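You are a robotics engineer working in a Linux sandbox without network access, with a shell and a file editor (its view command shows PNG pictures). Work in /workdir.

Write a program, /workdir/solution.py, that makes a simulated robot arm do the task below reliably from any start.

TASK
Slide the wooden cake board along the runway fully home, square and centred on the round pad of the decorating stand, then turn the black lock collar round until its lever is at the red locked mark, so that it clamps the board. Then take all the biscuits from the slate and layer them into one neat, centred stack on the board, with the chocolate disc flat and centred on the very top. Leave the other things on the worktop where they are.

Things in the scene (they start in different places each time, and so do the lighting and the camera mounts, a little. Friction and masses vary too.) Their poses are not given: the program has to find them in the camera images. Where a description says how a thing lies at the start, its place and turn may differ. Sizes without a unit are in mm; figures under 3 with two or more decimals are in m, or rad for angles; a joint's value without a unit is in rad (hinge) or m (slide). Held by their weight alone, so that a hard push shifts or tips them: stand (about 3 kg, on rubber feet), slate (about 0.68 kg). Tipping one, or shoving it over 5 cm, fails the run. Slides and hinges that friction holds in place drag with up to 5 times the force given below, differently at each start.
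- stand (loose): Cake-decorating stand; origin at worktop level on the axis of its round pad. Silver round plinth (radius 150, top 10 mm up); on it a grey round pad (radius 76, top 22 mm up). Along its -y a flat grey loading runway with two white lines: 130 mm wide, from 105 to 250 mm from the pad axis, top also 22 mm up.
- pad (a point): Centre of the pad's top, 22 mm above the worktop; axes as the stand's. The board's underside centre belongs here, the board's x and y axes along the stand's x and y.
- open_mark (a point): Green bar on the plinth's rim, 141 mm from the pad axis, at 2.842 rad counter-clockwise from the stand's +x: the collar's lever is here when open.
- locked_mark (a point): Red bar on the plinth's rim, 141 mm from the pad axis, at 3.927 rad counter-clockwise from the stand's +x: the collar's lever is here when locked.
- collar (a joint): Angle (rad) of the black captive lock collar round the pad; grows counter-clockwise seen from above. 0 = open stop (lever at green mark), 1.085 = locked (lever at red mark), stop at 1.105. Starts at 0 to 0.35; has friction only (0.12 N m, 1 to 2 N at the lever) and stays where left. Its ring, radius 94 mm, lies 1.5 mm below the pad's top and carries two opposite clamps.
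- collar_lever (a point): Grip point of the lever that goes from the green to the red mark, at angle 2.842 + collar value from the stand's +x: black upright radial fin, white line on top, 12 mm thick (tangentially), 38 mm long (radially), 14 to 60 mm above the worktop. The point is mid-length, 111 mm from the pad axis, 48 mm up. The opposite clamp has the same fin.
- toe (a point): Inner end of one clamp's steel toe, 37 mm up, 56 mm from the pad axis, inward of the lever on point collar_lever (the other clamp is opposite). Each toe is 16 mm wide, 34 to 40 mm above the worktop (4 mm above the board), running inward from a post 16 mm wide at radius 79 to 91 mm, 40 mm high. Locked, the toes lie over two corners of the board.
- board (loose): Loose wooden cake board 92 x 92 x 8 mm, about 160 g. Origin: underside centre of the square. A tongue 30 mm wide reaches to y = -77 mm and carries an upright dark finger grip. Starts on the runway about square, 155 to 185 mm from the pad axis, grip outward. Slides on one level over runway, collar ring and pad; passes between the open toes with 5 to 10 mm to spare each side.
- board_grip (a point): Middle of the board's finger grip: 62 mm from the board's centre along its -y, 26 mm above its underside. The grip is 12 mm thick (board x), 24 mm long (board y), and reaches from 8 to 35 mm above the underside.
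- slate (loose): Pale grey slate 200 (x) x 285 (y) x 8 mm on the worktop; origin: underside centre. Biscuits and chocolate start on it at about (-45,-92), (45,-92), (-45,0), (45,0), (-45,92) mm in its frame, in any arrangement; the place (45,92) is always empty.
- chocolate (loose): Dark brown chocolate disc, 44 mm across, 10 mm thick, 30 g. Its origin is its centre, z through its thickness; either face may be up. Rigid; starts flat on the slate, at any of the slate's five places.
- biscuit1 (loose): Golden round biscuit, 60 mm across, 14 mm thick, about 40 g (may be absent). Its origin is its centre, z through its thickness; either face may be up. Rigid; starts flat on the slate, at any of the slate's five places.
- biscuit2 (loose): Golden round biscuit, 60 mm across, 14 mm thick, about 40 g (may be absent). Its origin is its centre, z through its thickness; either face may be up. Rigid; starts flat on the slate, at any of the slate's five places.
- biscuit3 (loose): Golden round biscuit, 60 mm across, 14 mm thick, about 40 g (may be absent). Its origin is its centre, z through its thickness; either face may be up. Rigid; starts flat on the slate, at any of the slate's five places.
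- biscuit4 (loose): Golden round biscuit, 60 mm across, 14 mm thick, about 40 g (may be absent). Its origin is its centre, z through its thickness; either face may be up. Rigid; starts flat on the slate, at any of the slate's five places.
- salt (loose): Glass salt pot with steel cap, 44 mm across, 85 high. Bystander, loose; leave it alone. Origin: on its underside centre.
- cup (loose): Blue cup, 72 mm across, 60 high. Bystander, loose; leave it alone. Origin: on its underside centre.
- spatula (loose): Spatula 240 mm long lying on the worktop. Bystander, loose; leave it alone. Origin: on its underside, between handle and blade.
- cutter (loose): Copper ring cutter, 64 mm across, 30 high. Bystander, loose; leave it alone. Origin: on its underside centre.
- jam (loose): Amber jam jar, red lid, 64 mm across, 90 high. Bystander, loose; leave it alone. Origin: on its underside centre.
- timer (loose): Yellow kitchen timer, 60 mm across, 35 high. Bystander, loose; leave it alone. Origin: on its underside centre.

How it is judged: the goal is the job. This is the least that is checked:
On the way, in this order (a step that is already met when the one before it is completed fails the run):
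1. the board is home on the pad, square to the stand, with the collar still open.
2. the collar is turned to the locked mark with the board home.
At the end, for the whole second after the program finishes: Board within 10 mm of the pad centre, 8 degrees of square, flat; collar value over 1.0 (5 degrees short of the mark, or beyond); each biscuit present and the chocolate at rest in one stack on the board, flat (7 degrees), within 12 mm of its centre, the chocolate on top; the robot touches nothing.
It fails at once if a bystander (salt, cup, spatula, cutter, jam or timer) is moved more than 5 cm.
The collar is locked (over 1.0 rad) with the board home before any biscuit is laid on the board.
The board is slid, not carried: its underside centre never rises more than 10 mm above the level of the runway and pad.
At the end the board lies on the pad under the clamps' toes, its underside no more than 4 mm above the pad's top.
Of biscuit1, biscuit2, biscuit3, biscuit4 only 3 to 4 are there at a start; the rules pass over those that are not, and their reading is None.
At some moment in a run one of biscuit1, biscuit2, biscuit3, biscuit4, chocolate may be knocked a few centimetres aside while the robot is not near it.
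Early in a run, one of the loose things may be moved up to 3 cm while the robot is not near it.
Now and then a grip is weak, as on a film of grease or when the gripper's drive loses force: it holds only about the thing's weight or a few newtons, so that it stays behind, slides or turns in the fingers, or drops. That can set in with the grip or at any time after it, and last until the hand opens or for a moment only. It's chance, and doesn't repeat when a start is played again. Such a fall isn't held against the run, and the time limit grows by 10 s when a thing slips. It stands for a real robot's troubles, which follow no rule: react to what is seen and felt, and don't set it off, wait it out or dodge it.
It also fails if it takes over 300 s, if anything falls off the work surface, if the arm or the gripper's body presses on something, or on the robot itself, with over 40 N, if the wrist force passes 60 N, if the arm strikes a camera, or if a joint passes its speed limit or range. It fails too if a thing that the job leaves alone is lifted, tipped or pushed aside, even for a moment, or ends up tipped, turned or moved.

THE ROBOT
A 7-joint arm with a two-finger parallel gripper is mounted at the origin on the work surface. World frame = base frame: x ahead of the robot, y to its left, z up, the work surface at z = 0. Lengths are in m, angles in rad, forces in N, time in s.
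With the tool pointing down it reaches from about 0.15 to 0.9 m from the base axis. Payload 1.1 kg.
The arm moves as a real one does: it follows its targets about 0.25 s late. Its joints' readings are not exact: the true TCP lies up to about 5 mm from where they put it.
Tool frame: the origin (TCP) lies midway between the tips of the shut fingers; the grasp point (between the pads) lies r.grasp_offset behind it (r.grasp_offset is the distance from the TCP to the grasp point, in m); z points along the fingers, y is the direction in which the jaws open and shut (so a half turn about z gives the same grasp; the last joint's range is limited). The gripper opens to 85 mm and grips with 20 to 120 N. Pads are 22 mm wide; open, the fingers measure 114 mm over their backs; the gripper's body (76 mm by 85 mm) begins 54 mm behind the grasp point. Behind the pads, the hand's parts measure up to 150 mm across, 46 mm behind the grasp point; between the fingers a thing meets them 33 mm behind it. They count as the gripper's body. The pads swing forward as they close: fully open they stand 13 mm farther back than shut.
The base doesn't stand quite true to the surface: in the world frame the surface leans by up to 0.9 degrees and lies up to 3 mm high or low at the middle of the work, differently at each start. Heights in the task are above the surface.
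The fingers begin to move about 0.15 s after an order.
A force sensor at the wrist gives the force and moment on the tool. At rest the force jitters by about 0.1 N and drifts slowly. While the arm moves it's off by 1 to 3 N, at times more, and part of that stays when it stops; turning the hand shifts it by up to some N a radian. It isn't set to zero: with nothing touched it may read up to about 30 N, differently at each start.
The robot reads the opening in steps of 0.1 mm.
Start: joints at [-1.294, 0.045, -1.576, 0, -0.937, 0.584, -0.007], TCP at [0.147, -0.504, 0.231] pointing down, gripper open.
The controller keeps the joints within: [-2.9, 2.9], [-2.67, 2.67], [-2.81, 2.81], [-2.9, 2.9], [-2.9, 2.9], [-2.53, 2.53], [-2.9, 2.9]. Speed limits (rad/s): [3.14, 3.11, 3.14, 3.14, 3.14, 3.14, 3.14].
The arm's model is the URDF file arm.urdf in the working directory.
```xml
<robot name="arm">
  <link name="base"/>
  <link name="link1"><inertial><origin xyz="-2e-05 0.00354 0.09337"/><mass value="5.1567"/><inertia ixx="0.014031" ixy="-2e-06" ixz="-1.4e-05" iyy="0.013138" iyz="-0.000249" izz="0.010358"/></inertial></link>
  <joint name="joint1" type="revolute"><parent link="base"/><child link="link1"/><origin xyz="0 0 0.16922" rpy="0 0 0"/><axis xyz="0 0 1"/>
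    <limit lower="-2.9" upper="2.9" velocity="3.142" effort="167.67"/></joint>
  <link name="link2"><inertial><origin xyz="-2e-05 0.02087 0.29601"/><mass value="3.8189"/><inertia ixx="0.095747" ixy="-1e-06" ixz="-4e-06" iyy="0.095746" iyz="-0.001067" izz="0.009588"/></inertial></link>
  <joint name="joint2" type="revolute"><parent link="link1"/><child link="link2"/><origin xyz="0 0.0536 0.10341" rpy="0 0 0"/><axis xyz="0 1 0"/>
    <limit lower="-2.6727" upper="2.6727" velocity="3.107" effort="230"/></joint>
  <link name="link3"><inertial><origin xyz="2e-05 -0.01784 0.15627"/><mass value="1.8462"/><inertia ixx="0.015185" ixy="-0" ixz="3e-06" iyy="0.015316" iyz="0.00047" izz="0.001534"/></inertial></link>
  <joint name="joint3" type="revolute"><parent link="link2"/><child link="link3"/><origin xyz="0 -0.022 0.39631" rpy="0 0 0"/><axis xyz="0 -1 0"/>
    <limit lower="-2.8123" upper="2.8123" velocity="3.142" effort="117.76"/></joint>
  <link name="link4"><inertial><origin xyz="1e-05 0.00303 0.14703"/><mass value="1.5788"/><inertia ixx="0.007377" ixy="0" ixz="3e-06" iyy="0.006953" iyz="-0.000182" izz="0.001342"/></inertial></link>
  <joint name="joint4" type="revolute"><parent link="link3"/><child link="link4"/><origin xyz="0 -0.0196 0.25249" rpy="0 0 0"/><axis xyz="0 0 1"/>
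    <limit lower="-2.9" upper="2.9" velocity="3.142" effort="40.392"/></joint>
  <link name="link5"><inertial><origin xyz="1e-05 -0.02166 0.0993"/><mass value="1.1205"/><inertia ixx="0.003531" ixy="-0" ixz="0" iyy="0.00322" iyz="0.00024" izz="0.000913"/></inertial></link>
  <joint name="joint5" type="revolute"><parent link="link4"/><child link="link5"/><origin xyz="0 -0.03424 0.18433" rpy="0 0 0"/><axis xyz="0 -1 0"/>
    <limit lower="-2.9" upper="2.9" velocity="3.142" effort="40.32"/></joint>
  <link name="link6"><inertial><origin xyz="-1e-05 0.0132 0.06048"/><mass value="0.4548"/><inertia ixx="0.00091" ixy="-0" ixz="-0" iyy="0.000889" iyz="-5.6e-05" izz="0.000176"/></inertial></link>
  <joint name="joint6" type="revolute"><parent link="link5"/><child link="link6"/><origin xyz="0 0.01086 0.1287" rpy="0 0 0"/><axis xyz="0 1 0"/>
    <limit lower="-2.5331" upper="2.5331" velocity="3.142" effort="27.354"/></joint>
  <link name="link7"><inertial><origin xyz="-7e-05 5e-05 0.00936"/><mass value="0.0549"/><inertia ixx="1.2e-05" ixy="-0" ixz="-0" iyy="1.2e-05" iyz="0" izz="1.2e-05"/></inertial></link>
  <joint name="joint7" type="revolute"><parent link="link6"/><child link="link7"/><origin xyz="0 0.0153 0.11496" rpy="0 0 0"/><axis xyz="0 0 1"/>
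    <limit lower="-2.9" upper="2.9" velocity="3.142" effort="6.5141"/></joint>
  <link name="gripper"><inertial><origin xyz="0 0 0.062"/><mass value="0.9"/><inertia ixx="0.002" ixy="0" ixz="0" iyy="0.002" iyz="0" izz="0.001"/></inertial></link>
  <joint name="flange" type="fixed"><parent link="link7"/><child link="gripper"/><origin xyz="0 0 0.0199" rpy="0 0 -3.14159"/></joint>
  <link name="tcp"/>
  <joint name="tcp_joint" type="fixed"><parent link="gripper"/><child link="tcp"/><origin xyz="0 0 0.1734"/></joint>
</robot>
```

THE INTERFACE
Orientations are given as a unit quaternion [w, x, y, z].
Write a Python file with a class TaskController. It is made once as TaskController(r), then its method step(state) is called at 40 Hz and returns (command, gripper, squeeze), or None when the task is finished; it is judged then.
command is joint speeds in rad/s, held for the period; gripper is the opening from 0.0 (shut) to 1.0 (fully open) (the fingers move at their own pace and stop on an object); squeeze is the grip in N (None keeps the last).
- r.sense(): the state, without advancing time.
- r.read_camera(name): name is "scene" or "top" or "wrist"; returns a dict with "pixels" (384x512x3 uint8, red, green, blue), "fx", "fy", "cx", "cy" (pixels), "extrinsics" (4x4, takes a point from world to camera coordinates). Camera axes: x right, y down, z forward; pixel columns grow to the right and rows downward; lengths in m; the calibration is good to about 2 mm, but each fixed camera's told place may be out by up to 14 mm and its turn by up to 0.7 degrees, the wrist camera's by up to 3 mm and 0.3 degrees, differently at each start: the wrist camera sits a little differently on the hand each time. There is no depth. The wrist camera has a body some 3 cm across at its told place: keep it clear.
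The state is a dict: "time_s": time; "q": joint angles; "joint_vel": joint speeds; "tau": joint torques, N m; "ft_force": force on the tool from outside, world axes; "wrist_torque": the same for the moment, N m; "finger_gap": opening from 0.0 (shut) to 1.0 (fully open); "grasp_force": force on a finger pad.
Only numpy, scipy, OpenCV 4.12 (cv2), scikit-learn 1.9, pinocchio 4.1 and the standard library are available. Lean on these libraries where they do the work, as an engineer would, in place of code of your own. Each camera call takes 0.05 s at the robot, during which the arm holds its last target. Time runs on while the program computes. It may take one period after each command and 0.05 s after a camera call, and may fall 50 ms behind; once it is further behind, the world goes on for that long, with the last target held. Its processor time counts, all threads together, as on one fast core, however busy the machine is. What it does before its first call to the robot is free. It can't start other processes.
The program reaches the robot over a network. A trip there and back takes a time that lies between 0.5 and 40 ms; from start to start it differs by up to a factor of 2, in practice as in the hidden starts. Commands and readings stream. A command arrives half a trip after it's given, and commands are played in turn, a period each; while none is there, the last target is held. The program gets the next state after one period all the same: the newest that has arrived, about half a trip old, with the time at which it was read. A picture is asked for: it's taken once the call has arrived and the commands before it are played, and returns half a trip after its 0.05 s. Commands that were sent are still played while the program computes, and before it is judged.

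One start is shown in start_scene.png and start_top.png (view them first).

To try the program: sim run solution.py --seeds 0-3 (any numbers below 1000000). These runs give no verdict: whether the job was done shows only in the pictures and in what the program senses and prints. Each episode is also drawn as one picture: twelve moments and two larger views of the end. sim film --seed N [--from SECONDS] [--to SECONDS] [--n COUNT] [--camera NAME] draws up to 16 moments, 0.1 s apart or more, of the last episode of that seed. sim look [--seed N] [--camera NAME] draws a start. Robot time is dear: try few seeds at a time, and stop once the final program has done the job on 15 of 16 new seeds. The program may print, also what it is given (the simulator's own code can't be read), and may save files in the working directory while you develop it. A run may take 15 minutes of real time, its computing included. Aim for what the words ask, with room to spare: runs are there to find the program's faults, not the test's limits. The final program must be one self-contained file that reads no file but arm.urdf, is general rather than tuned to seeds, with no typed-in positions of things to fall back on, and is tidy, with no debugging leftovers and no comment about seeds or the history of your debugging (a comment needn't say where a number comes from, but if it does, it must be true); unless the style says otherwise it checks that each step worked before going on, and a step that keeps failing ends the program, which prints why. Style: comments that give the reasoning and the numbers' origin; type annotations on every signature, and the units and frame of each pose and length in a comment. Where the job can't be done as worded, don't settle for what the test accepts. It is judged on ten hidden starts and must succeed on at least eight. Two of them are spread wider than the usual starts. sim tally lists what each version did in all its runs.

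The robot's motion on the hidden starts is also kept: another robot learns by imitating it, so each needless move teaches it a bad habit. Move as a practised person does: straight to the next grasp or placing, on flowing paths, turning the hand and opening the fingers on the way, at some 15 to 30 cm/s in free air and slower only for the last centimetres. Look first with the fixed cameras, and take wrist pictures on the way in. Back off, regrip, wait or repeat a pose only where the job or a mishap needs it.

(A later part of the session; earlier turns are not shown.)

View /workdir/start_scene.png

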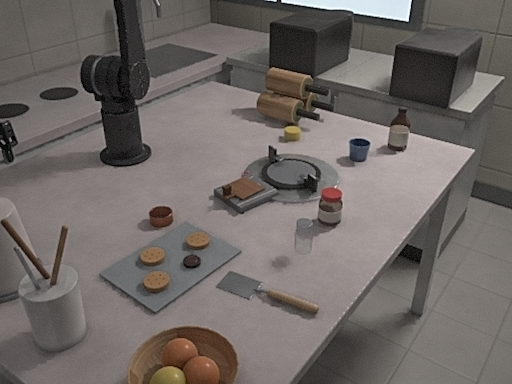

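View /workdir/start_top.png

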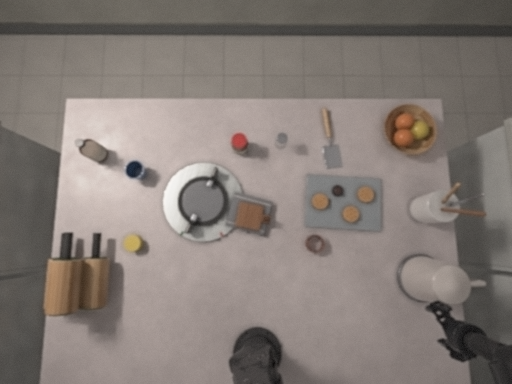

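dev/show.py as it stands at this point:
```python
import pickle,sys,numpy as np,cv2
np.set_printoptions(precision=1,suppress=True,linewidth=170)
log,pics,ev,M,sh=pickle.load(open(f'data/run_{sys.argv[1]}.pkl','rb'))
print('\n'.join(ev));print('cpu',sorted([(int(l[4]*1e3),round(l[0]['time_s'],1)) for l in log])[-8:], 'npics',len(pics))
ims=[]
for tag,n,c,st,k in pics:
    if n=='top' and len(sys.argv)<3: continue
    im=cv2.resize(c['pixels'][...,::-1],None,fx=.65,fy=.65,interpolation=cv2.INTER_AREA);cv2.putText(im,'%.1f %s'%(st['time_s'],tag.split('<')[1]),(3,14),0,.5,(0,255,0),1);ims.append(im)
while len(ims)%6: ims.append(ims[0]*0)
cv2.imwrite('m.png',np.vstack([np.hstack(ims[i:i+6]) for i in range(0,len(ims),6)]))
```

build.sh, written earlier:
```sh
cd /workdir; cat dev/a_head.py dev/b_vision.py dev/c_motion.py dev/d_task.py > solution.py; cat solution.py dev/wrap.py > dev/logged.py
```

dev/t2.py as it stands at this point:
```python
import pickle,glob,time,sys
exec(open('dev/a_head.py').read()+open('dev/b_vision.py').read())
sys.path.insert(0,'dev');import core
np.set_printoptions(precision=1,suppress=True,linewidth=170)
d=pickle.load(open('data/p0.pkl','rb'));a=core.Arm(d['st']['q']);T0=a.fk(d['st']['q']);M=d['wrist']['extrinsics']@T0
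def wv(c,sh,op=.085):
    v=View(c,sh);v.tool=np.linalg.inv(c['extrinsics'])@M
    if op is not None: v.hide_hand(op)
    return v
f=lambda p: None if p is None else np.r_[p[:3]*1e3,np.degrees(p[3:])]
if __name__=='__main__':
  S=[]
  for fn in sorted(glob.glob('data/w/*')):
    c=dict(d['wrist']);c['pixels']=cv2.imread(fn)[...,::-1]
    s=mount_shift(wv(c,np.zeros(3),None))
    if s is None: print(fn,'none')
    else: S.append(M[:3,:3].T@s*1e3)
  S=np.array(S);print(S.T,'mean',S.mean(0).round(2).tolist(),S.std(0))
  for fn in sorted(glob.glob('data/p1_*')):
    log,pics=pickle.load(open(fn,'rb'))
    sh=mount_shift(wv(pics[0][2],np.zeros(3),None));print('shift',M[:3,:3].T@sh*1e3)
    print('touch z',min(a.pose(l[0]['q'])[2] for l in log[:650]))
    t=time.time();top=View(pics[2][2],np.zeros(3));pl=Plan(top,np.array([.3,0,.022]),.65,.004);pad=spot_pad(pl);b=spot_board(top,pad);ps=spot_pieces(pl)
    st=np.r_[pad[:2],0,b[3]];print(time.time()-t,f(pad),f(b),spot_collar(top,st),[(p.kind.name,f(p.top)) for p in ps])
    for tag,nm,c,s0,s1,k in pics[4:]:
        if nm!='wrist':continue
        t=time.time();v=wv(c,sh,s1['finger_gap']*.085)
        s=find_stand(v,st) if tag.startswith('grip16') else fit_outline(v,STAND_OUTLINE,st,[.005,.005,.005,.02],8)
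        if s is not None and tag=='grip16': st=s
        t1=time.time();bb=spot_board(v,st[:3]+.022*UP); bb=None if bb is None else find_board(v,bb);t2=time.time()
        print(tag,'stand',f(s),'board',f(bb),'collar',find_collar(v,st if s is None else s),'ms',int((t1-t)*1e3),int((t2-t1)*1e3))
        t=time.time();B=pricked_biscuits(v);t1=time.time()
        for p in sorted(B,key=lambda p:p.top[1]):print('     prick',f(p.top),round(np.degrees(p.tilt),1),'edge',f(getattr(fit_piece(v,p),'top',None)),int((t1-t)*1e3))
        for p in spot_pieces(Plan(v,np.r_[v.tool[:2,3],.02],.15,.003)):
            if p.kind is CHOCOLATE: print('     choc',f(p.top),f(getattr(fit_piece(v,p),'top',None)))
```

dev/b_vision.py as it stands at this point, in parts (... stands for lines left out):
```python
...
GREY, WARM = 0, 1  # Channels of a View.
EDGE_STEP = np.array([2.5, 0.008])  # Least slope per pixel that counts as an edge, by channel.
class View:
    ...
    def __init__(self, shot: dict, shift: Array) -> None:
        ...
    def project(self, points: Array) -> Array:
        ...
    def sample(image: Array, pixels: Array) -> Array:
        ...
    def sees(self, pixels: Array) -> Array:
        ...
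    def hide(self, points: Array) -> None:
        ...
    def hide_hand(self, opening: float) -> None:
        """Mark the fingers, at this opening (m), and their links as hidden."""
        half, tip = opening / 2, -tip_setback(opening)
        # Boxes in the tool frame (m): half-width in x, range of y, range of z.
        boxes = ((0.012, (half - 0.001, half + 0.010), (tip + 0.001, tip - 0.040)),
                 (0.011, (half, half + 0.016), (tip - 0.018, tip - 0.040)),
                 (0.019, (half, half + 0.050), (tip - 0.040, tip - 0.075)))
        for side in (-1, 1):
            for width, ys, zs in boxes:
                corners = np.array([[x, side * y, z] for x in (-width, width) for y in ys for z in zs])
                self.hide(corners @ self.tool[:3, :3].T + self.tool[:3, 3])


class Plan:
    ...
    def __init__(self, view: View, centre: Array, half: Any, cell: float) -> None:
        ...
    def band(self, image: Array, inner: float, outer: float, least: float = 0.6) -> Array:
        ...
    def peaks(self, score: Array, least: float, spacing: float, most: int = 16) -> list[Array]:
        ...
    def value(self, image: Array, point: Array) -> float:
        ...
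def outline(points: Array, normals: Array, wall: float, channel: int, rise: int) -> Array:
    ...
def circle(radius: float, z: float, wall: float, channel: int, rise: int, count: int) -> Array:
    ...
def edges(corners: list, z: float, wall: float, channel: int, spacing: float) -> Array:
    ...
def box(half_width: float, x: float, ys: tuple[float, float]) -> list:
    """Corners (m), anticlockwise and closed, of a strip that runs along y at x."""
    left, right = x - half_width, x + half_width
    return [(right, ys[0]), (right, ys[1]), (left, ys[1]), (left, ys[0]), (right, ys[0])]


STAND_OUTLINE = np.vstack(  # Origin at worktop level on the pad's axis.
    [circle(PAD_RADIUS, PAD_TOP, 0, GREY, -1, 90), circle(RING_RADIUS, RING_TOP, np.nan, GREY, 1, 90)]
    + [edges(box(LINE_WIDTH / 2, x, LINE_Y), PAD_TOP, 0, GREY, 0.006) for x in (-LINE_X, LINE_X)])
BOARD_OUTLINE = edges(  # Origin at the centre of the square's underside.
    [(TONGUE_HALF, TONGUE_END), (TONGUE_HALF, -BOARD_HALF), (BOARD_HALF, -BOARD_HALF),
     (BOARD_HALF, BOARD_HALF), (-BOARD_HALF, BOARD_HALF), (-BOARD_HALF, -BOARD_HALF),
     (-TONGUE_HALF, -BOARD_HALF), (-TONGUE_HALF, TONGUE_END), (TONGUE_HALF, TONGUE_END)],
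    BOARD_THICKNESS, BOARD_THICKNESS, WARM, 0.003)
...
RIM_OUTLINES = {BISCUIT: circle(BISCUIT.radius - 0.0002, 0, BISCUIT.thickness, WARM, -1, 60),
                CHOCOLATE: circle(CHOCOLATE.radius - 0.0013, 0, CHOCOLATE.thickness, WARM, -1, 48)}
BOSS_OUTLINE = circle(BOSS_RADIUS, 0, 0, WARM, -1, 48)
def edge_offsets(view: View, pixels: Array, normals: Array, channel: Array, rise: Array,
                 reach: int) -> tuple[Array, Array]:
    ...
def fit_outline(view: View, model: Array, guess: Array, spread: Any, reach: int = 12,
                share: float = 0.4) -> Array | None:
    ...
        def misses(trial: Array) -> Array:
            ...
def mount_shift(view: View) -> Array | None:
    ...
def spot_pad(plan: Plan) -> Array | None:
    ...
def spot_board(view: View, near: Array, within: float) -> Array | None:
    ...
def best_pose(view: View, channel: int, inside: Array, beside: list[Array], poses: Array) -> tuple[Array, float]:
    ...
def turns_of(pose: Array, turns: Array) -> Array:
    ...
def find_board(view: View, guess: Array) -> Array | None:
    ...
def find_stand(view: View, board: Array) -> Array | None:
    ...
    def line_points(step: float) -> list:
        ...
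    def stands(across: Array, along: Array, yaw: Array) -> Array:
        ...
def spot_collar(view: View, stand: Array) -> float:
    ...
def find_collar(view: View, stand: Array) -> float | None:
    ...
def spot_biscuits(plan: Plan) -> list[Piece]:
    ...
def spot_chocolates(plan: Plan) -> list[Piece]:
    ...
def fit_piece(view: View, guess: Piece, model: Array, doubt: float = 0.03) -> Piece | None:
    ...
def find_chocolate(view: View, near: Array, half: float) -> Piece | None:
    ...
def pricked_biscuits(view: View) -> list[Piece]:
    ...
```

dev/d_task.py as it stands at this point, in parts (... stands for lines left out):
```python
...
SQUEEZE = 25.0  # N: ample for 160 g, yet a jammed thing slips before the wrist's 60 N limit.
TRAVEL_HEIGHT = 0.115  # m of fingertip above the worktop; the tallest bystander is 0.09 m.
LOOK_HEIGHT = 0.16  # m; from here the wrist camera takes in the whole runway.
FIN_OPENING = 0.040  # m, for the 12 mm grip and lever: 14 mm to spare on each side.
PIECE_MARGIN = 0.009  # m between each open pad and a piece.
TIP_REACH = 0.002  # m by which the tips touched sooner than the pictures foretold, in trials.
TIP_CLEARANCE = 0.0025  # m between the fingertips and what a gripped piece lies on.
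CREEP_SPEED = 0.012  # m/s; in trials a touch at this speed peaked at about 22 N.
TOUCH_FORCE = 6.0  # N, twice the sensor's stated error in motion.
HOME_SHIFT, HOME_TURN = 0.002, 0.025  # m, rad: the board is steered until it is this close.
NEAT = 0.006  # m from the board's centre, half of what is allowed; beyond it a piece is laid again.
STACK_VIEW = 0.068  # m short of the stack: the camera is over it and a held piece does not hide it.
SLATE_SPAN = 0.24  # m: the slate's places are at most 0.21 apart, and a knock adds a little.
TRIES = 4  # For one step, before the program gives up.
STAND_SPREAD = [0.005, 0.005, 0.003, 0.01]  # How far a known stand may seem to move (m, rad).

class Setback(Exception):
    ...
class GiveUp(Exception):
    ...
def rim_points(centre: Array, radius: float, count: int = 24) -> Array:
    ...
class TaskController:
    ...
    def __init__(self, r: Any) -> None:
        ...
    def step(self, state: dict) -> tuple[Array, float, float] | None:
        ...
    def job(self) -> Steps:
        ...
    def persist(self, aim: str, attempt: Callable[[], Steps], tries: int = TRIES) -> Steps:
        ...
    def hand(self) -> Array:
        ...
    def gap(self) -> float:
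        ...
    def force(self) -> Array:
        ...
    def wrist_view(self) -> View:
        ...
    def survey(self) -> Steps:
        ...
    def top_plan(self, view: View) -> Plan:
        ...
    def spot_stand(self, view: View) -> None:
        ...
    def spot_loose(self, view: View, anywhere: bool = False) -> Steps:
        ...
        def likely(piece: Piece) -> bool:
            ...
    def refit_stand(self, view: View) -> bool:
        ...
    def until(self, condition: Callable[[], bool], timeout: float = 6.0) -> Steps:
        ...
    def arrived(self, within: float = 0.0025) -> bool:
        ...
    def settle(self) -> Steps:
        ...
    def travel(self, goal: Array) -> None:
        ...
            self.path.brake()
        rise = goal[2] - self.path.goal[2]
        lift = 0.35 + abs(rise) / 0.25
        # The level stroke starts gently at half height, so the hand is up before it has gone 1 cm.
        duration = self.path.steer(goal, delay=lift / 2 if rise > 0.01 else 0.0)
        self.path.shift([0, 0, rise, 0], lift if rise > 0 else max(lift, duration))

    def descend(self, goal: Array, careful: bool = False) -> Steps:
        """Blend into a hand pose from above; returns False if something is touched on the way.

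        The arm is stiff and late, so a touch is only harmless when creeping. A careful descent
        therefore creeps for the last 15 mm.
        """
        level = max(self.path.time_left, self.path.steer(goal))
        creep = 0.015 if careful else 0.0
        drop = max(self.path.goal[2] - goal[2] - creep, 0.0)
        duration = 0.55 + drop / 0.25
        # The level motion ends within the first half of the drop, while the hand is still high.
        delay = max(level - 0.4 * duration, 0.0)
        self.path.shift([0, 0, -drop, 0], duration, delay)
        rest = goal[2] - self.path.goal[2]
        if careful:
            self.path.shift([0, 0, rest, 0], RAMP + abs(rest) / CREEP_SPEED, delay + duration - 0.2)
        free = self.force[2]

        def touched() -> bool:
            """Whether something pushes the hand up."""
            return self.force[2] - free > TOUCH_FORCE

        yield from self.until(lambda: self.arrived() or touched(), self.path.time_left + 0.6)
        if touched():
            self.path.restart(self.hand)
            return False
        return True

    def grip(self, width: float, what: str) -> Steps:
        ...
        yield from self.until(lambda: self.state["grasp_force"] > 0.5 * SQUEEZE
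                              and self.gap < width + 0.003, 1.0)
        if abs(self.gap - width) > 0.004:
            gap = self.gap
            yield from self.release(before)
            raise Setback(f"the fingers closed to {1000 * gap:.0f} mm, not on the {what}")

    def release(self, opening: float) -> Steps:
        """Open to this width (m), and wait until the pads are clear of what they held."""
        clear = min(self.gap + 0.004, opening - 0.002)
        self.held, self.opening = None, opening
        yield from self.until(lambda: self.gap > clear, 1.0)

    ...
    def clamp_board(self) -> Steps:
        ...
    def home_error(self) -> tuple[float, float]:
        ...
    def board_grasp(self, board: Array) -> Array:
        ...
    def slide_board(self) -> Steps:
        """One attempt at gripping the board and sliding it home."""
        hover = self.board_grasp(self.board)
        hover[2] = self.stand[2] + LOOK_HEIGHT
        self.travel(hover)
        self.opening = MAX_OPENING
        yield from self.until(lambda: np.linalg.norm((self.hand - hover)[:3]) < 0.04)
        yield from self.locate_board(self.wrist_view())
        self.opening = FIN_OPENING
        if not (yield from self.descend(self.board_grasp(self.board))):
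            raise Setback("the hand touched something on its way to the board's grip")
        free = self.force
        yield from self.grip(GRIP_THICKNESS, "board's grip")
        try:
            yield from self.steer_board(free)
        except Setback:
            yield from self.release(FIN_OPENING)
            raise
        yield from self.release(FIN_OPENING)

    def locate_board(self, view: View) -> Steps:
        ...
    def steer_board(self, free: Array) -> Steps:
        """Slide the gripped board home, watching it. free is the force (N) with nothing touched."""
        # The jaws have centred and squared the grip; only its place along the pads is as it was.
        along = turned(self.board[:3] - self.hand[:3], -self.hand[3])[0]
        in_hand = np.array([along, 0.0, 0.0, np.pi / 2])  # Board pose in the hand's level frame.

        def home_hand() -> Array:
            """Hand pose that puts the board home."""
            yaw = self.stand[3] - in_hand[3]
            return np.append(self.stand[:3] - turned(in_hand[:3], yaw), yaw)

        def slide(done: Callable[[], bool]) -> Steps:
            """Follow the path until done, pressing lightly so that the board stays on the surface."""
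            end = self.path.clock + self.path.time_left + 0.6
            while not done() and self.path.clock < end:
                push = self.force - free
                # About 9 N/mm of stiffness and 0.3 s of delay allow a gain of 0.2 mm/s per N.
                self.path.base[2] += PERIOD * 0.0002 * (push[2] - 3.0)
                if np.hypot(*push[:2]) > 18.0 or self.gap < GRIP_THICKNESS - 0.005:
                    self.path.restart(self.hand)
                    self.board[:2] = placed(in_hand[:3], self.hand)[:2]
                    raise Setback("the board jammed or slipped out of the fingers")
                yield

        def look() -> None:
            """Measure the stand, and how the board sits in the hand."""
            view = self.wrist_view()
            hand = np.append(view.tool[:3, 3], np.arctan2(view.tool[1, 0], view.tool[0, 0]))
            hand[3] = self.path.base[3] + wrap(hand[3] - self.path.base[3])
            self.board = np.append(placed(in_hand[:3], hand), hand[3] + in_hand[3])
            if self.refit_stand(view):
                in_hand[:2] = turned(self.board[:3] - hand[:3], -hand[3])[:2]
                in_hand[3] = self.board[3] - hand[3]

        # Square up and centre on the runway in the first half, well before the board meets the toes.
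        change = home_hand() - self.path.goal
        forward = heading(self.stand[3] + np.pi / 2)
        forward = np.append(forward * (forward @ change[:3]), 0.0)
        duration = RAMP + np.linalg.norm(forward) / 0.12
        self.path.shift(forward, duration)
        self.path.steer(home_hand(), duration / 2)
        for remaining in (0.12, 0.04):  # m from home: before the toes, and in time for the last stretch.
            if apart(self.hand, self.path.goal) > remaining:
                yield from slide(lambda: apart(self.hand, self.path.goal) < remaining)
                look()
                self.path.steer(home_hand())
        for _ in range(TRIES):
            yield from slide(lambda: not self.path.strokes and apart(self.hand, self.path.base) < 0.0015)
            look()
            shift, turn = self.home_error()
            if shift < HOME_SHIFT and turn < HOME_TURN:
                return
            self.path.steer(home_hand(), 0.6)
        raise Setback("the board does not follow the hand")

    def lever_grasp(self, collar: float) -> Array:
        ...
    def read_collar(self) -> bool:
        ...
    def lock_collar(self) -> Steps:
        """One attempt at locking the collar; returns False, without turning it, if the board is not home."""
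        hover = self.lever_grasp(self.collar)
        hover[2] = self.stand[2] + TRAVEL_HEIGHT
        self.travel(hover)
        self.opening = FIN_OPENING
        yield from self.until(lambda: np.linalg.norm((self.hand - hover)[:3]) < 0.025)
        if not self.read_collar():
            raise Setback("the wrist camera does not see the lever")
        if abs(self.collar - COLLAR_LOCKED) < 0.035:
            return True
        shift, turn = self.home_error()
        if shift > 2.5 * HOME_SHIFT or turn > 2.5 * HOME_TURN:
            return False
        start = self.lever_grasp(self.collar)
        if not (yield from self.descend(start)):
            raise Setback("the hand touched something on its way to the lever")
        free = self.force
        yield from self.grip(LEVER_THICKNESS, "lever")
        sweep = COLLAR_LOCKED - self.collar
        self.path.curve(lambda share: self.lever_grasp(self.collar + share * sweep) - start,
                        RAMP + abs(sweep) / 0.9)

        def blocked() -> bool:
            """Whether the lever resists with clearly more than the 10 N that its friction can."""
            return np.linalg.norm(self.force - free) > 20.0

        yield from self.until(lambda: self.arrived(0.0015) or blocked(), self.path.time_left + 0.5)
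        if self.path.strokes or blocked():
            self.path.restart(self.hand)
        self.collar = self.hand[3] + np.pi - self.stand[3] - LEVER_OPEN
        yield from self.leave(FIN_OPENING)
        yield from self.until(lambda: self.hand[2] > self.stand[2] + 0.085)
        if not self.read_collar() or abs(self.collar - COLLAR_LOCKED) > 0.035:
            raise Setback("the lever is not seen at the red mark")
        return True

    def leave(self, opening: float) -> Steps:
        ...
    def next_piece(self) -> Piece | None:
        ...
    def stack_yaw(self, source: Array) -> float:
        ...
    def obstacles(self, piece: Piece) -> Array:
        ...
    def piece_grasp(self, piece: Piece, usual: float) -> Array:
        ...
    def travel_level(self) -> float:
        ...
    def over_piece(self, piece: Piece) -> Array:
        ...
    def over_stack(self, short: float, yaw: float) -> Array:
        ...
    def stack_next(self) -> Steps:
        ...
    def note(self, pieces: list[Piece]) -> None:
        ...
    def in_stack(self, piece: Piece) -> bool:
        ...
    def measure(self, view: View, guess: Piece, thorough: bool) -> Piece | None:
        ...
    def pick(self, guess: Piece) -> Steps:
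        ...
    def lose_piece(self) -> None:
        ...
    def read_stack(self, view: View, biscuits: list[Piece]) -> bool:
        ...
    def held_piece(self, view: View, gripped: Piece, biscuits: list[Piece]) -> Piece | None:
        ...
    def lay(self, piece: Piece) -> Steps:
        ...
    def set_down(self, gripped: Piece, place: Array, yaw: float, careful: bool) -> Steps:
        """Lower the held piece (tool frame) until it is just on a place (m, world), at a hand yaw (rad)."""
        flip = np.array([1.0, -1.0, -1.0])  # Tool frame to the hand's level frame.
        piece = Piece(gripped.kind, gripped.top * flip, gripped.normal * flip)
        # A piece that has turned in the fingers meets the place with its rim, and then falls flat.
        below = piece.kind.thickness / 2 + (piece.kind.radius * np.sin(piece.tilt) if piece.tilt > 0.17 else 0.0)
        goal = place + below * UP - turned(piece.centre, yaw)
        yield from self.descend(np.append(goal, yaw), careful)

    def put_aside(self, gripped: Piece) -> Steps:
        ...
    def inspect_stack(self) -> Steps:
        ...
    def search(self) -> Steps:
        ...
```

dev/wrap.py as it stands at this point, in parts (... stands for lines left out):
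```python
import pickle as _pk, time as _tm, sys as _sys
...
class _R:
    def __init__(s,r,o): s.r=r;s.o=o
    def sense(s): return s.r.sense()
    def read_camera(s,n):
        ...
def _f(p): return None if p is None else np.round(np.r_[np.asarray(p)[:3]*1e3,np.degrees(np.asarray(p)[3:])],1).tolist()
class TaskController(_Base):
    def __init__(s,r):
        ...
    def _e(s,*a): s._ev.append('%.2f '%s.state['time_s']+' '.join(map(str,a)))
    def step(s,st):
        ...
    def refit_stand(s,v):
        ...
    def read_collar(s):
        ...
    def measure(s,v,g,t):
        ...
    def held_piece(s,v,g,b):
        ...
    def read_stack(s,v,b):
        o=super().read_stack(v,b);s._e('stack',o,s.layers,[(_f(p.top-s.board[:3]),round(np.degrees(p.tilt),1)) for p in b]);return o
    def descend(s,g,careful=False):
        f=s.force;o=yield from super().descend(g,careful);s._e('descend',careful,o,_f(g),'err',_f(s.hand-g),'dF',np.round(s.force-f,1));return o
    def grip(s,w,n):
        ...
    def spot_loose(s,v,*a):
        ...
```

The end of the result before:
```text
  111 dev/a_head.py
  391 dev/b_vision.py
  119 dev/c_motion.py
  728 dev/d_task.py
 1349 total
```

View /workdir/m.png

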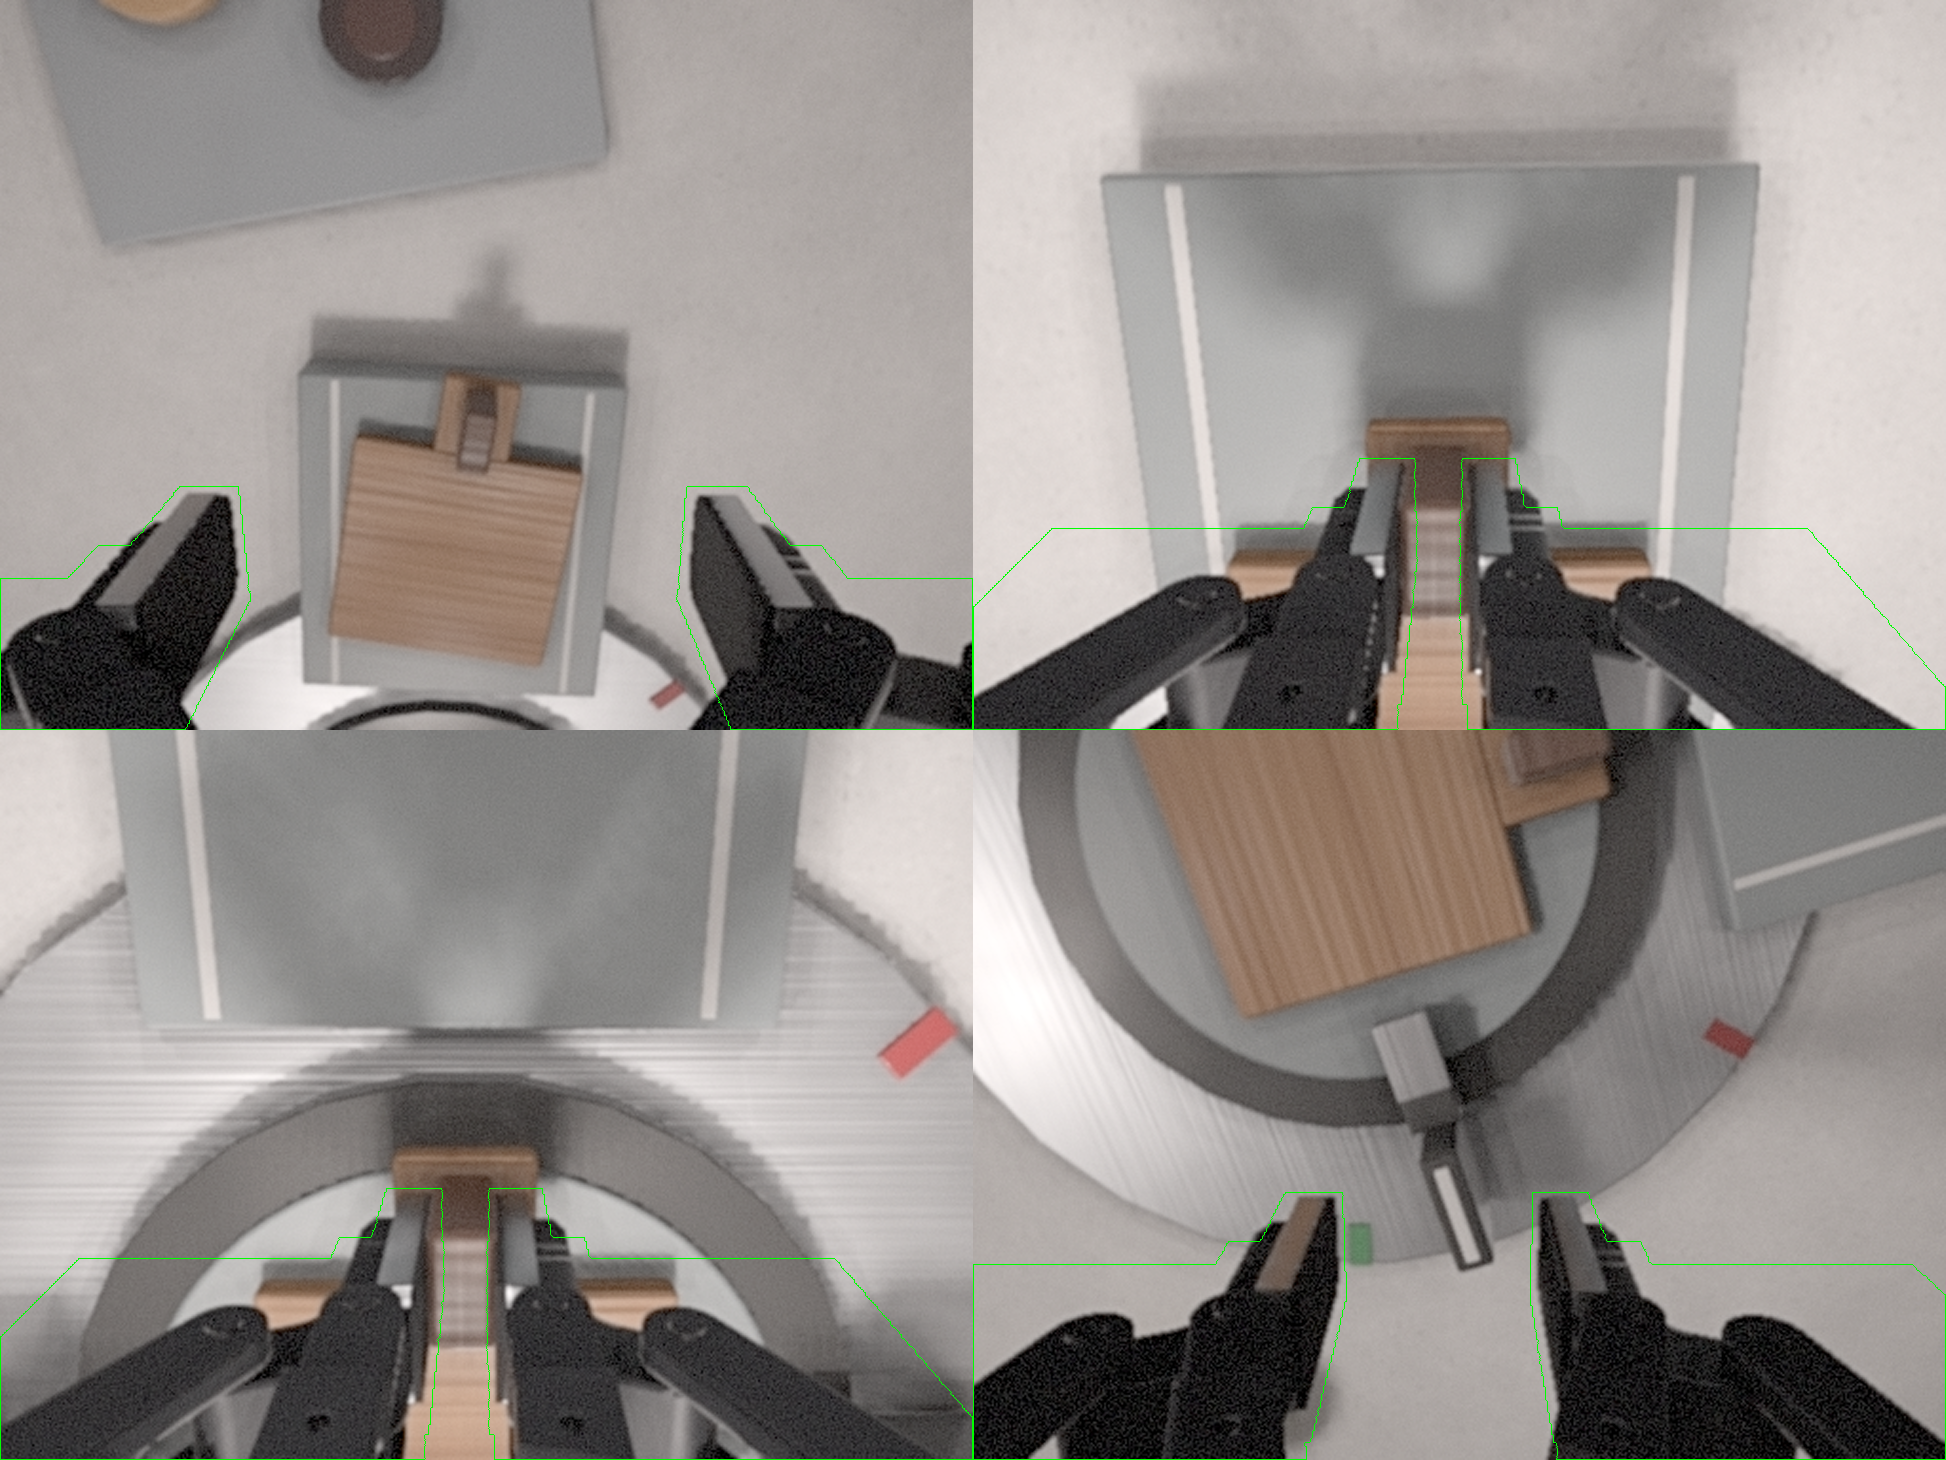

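```bash
cd /workdir; python3 - <<'E'
def sub(f,*pairs):
    s=open(f).read()
    for a,b in pairs:
        assert a in s,a
        s=s.replace(a,b)
    open(f,'w').write(s)
sub('dev/b_vision.py',("(0.011, (half, half + 0.016), (tip - 0.018, tip - 0.040))","(0.013, (half, half + 0.016), (tip - 0.016, tip - 0.075))"),
("(0.019, (half, half + 0.050), (tip - 0.040, tip - 0.075))","(0.0105, (half, half + 0.050), (tip - 0.043, tip - 0.075))"),("WARM, 0.003)","WARM, 0.002)"))
sub('dev/c_motion.py',("0.28, 1.3 ","0.28, 1.7 "))
sub('dev/d_task.py',
("HOME_SHIFT, HOME_TURN = 0.002, 0.025","HOME_SHIFT, HOME_TURN = 0.003, 0.03"),
("2.5 * HOME_SHIFT or turn > 2.5 *","2 * HOME_SHIFT or turn > 2 *"),
("""                push = self.force - free
                # About 9 N/mm of stiffness and 0.3 s of delay allow a gain of 0.2 mm/s per N.
                self.path.base[2] += PERIOD * 0.0002 * (push[2] - 3.0)
""","""                push = self.force - free
                self.comply((push[2] - 2.5) * UP)
"""),
("apart(self.hand, self.path.base) < 0.0015)","apart(self.hand, self.path.base) < 0.0025)"),
("""        yield from self.grip(GRIP_THICKNESS, "board's grip")
""","""        yield from self.grip(GRIP_THICKNESS, "board's grip")
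        self.relax()
"""),
("""        yield from self.grip(LEVER_THICKNESS, "lever")
""","""        yield from self.grip(LEVER_THICKNESS, "lever")
        self.relax()
"""),
("""        def blocked() -> bool:
            \"\"\"Whether the lever resists with clearly more than the 10 N that its friction can.\"\"\"
            return np.linalg.norm(self.force - free) > 20.0

        yield from self.until(lambda: self.arrived(0.0015) or blocked(), self.path.time_left + 0.5)
        if self.path.strokes or blocked():
            self.path.restart(self.hand)
""","""        end = self.path.clock + self.path.time_left + 0.5
        while not self.arrived(0.002) and self.path.clock < end:
            push, along = self.force - free, heading(self.hand[3] + np.pi / 2)
            self.comply(push - along * (along @ push))  # The collar sets the radius and the height.
            if abs(along @ push) > 18.0:  # Clearly more than the 10 N that its friction can give.
                self.path.restart(self.hand)
                break
            yield
"""),
("""< 0.025)
        if not self.read_collar""","""< 0.018)
        if not self.read_collar"""),
("""    def release(self""","""    def relax(self) -> None:
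        \"\"\"After gripping something that cannot give way downward, stop asking for the last millimetre.

        Friction holds the joints that far short, and would add it as pressure once they move again.
        \"\"\"
        self.path.shift([0, 0, self.hand[2] + 0.0004 - self.path.goal[2], 0], 0.2)

    def comply(self, push: Array) -> None:
        \"\"\"Give way for one period to an unwanted force (N, world).

        Trials showed about 9 N/mm of stiffness and 0.3 s of lag, for which 0.25 mm/s per N is stable.
        \"\"\"
        self.path.base[:3] += 0.00025 * PERIOD * push

    def release(self"""),
("def descend(self, goal: Array, careful: bool = False) -> Steps:","def descend(self, goal: Array, careful: bool = False, within: float = 0.004) -> Steps:"),
("therefore creeps for the last 15 mm.","therefore creeps for the last 15 mm. It ends `within` (m) of the goal, since the arm covers\n        most of that before the fingers answer an order."),
("lambda: self.arrived() or touched()","lambda: self.arrived(within) or touched()"),
("np.append(goal, yaw), careful)","np.append(goal, yaw), careful, 0.002)"),
)
sub('dev/wrap.py',("def descend(s,g,careful=False)","def descend(s,g,careful=False,*a)"),("descend(g,careful)","descend(g,careful,*a)"))
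E
sh dev/build.sh; sim run dev/logged.py --seeds 2;  python3 dev/show.py $(ls -t data/run_* | head -1 | cut -c10-17)
```

View /workdir/m.png

```text
seed 2: ran (91.72 s, 0.11 s of it while the program computed)
  peaks (forces smoothed over 0.04 s; joint_speed as a share of its limit): {'wrist_N': 17.16, 'joint_speed': 0.43}
  printed:
    48.4 s: no chocolate lies where it was expected
    53.6 s: no chocolate lies where it was expected
    63.7 s: the fingers closed to 32 mm, not on the chocolate
    69.1 s: the fingers closed to 32 mm, not on the chocolate
    74.4 s: the fingers closed to 32 mm, not on the chocolate
    79.6 s: the fingers closed to 32 mm, not on the chocolate
    84.8 s: the fingers closed to 32 mm, not on the chocolate
    90.3 s: the fingers closed to 32 mm, not on the chocolate
    Stopped: could not stack the next piece in 8 tries
    log 5f407b2b
seed 2 drawn, picture: /workdir/pics/film_5_2.png
1 run
0.16 loose [('b', [442.0, -272.0]), ('b', [522.0, -228.0]), ('b', [442.0, -180.0]), ('b', [538.0, -140.0]), ('c', [466.0, -96.0])]
2.91 refit True stand [508.2, 274.3, -0.3, -13.4] board [469.4, 105.2, 17.7, -20.1]
4.23 descend False True [448.1, 47.0, 31.7, -110.1] err [1.9, 0.1, 3.4, -0.0] dF [ 0.2 -1.   0.7]
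4.61 grip board's grip 11.5 27.1 err [1.0, 0.1, 1.1, -0.0] dF [ 0.8 -0.6  5.6]
5.58 refit True stand [507.0, 275.7, 0.1, -13.4] board [479.5, 158.1, 22.1, -14.4]
6.32 refit True stand [505.8, 276.4, 0.8, -13.3] board [496.5, 239.5, 18.8, -13.4]
7.19 refit True stand [505.2, 276.2, 1.0, -13.3] board [504.3, 273.0, 23.0, -14.5]
7.85 refit True stand [505.1, 276.2, 1.1, -13.3] board [505.4, 277.3, 23.1, -12.6]
9.78 refit True stand [506.3, 276.2, 1.5, -13.1] board [505.4, 275.6, 24.7, -12.0]
9.78 collar True 0.281 0.316
10.93 descend False True [397.8, 299.6, 39.5, -12.2] err [0.4, 0.7, 3.9, 0.0] dF [0.2 0.6 0.2]
11.31 grip lever 11.4 30.2 err [0.6, 0.4, 1.2, -0.0] dF [-0.4 -1.1  6.9]
13.18 loose [('b', [436.2, -281.7]), ('b', [516.2, -237.7]), ('b', [436.2, -189.7]), ('b', [532.2, -149.7]), ('c', [460.2, -105.7])]
13.86 refit True stand [507.5, 277.4, 2.0, -13.3] board [506.5, 276.7, 23.9, -12.1]
13.86 collar True 1.082 1.088
15.41 measure biscuit False [532.2, -149.7, 21.7] ([528.7, -140.7, 20.0], np.float64(1.0))
16.69 descend False True [528.7, -140.5, 5.2, 96.7] err [1.2, -0.7, 3.5, -0.0] dF [-0.4  0.7 -0.9]
16.99 grip biscuit 58.6 24.6 err [1.0, -0.3, 1.5, 0.0] dF [-3.3  1.  19.6]
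19.14 held [0.3, -0.0, -13.3] ([0.9, -0.1, -12.5], np.float64(0.9))
19.14 refit True stand [506.3, 280.8, 1.1, -13.4] board [505.1, 279.7, 23.0, -12.2]
19.14 stack True 0 []
20.59 descend False True [505.1, 278.8, 32.5, 91.7] err [1.1, 0.3, 1.5, 0.0] dF [-0.5  0.3  0.2]
20.73 loose [('b', [432.7, -272.7]), ('b', [508.7, -228.7]), ('b', [432.7, -180.7]), ('c', [456.7, -96.7])]
21.65 refit True stand [505.4, 279.4, 1.0, -13.4] board [504.4, 279.2, 23.4, -12.2]
21.65 stack True 1 [([2.0, 0.3, 22.8], np.float64(1.0))]
23.23 measure biscuit False [432.7, -180.7, 21.7] ([433.7, -182.9, 18.8], np.float64(1.0))
24.51 descend False True [433.8, -182.9, 4.1, 91.1] err [1.8, -0.7, 3.5, 0.0] dF [-0.8  0.7 -0.2]
24.81 grip biscuit 58.6 24.7 err [1.1, -0.5, 1.4, 0.0] dF [-3.2  1.8 20.1]
27.13 held [0.5, -0.0, -13.4] ([1.0, -0.1, -12.7], np.float64(0.7))
27.13 refit True stand [506.8, 280.3, 1.0, -13.4] board [505.6, 279.2, 22.9, -12.2]
27.13 stack True 1 [([2.1, 1.5, 23.7], np.float64(5.8))]
28.48 descend False True [505.4, 278.2, 47.9, 81.3] err [0.8, 0.7, 1.7, -0.0] dF [-0.1 -0.5  1. ]
28.62 loose [('b', [433.7, -274.9]), ('b', [513.7, -230.9]), ('c', [457.7, -98.9])]
29.52 refit True stand [505.9, 279.4, 0.9, -13.4] board [505.0, 279.1, 22.9, -12.2]
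29.52 stack True 2 [([1.9, 0.2, 37.6], np.float64(0.8))]
31.27 measure biscuit False [513.7, -230.9, 21.7] ([509.8, -229.4, 18.4], np.float64(0.9))
32.55 descend False True [509.9, -229.3, 3.7, 86.0] err [1.2, -0.5, 3.4, 0.0] dF [-0.8  0.5  0.8]
32.85 grip biscuit 58.6 24.9 err [1.0, -0.5, 1.5, 0.0] dF [-3.3  2.  18.6]
35.33 held [0.3, -0.0, -13.3] ([1.2, -0.1, -13.3], np.float64(0.8))
35.33 refit True stand [506.3, 280.8, 1.1, -13.4] board [505.2, 279.8, 23.0, -12.2]
35.33 stack True 2 [([2.1, 1.0, 37.9], np.float64(4.0))]
36.62 descend False True [505.2, 278.5, 61.6, 90.5] err [0.9, 0.4, 1.6, -0.0] dF [ 0.3 -0.3 -0.2]
36.75 loose [('b', [429.8, -273.4]), ('c', [453.8, -97.4])]
37.62 refit True stand [505.5, 279.4, 0.9, -13.4] board [504.4, 279.2, 23.2, -12.2]
37.62 stack True 3 [([1.7, 0.4, 51.3], np.float64(2.3))]
39.56 measure biscuit False [429.8, -273.4, 21.7] ([432.6, -274.3, 17.1], np.float64(0.3))
40.88 descend False True [432.6, -274.3, 2.3, 82.3] err [1.7, -1.0, 3.4, 0.0] dF [0.5 0.  0.4]
41.18 grip biscuit 58.6 24.9 err [1.0, -0.7, 1.4, 0.0] dF [-3.1  2.3 17.8]
43.86 held [0.5, -0.0, -13.3] ([2.0, -0.0, -14.4], np.float64(0.8))
43.86 refit True stand [506.7, 280.4, 1.0, -13.4] board [505.7, 280.0, 22.9, -12.2]
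43.86 stack True 3 [([1.6, 0.8, 51.6], np.float64(5.1))]
45.14 descend False True [505.5, 277.9, 74.1, 82.6] err [0.9, 0.4, 1.7, -0.0] dF [-0.3  0.  -0.2]
45.27 loose [('c', [456.6, -98.3])]
46.14 refit True stand [505.8, 279.4, 0.8, -13.4] board [504.9, 279.1, 23.3, -12.3]
46.14 stack True 4 [([1.8, 0.3, 64.9], np.float64(0.2))]
47.45 measure chocolate False [456.6, -98.3, 21.7] None
48.35 measure chocolate True [456.6, -98.3, 21.7] None
50.81 refit True stand [506.9, 279.4, 0.9, -13.3] board [506.2, 279.5, 24.1, -12.1]
50.81 stack True 4 [([1.5, 0.1, 63.9], np.float64(0.8))]
50.96 loose [('c', [352.6, 585.7])]
52.63 measure chocolate False [352.6, 585.7, 21.7] None
53.62 measure chocolate True [352.6, 585.7, 21.7] None
56.07 refit True stand [506.8, 279.4, 1.0, -13.3] board [506.1, 279.4, 24.6, -12.2]
56.07 stack True 4 [([1.6, 0.1, 63.7], np.float64(0.6))]
56.23 loose []
59.03 loose [('c', [432.6, -70.3])]
60.13 measure chocolate False [432.6, -70.3, 21.7] None
61.03 measure chocolate True [432.6, -70.3, 21.7] ([384.9, -72.2, 176.7], np.float64(0.0))
62.44 descend True True [384.9, -72.2, 168.9, 78.1] err [0.7, -0.4, 0.4, -0.0] dF [0.4 0.1 0.1]
65.02 measure chocolate True [384.9, -72.2, 176.7] ([422.8, -48.5, 160.4], np.float64(0.0))
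67.94 descend True True [422.8, -48.5, 152.5, 71.0] err [0.5, 0.0, 1.2, 0.0] dF [0.4 0.2 0.1]
70.49 measure chocolate True [422.8, -48.5, 160.4] ([435.0, -38.4, 156.1], np.float64(0.0))
73.22 descend True True [435.0, -38.4, 148.3, 75.7] err [0.5, 0.0, 1.2, 0.0] dF [-0.   0.2  0.4]
75.77 measure chocolate True [435.0, -38.4, 156.1] ([438.9, -34.0, 155.6], np.float64(0.0))
78.42 descend True True [438.9, -34.0, 147.7, 77.4] err [0.5, -0.0, 1.1, -0.0] dF [ 0.5 -0.  -0. ]
80.97 measure chocolate True [438.9, -34.0, 155.6] ([387.4, -52.7, 217.7], np.float64(0.0))
83.62 descend True True [387.4, -52.7, 209.8, 77.9] err [0.4, -0.2, 1.2, -0.0] dF [-0.2  0.6  0.2]
86.17 measure chocolate True [387.4, -52.7, 217.7] ([424.1, -41.5, 175.2], np.float64(0.0))
89.11 descend True True [424.1, -41.5, 167.3, 70.3] err [0.5, 0.2, 1.2, 0.0] dF [-0.1  0.1  0.6]
cpu [(39, 56.1), (39, 75.8), (42, 65.0), (44, 81.0), (78, 48.4), (88, 0.0), (99, 53.6), (104, 61.0)] npics 42
```

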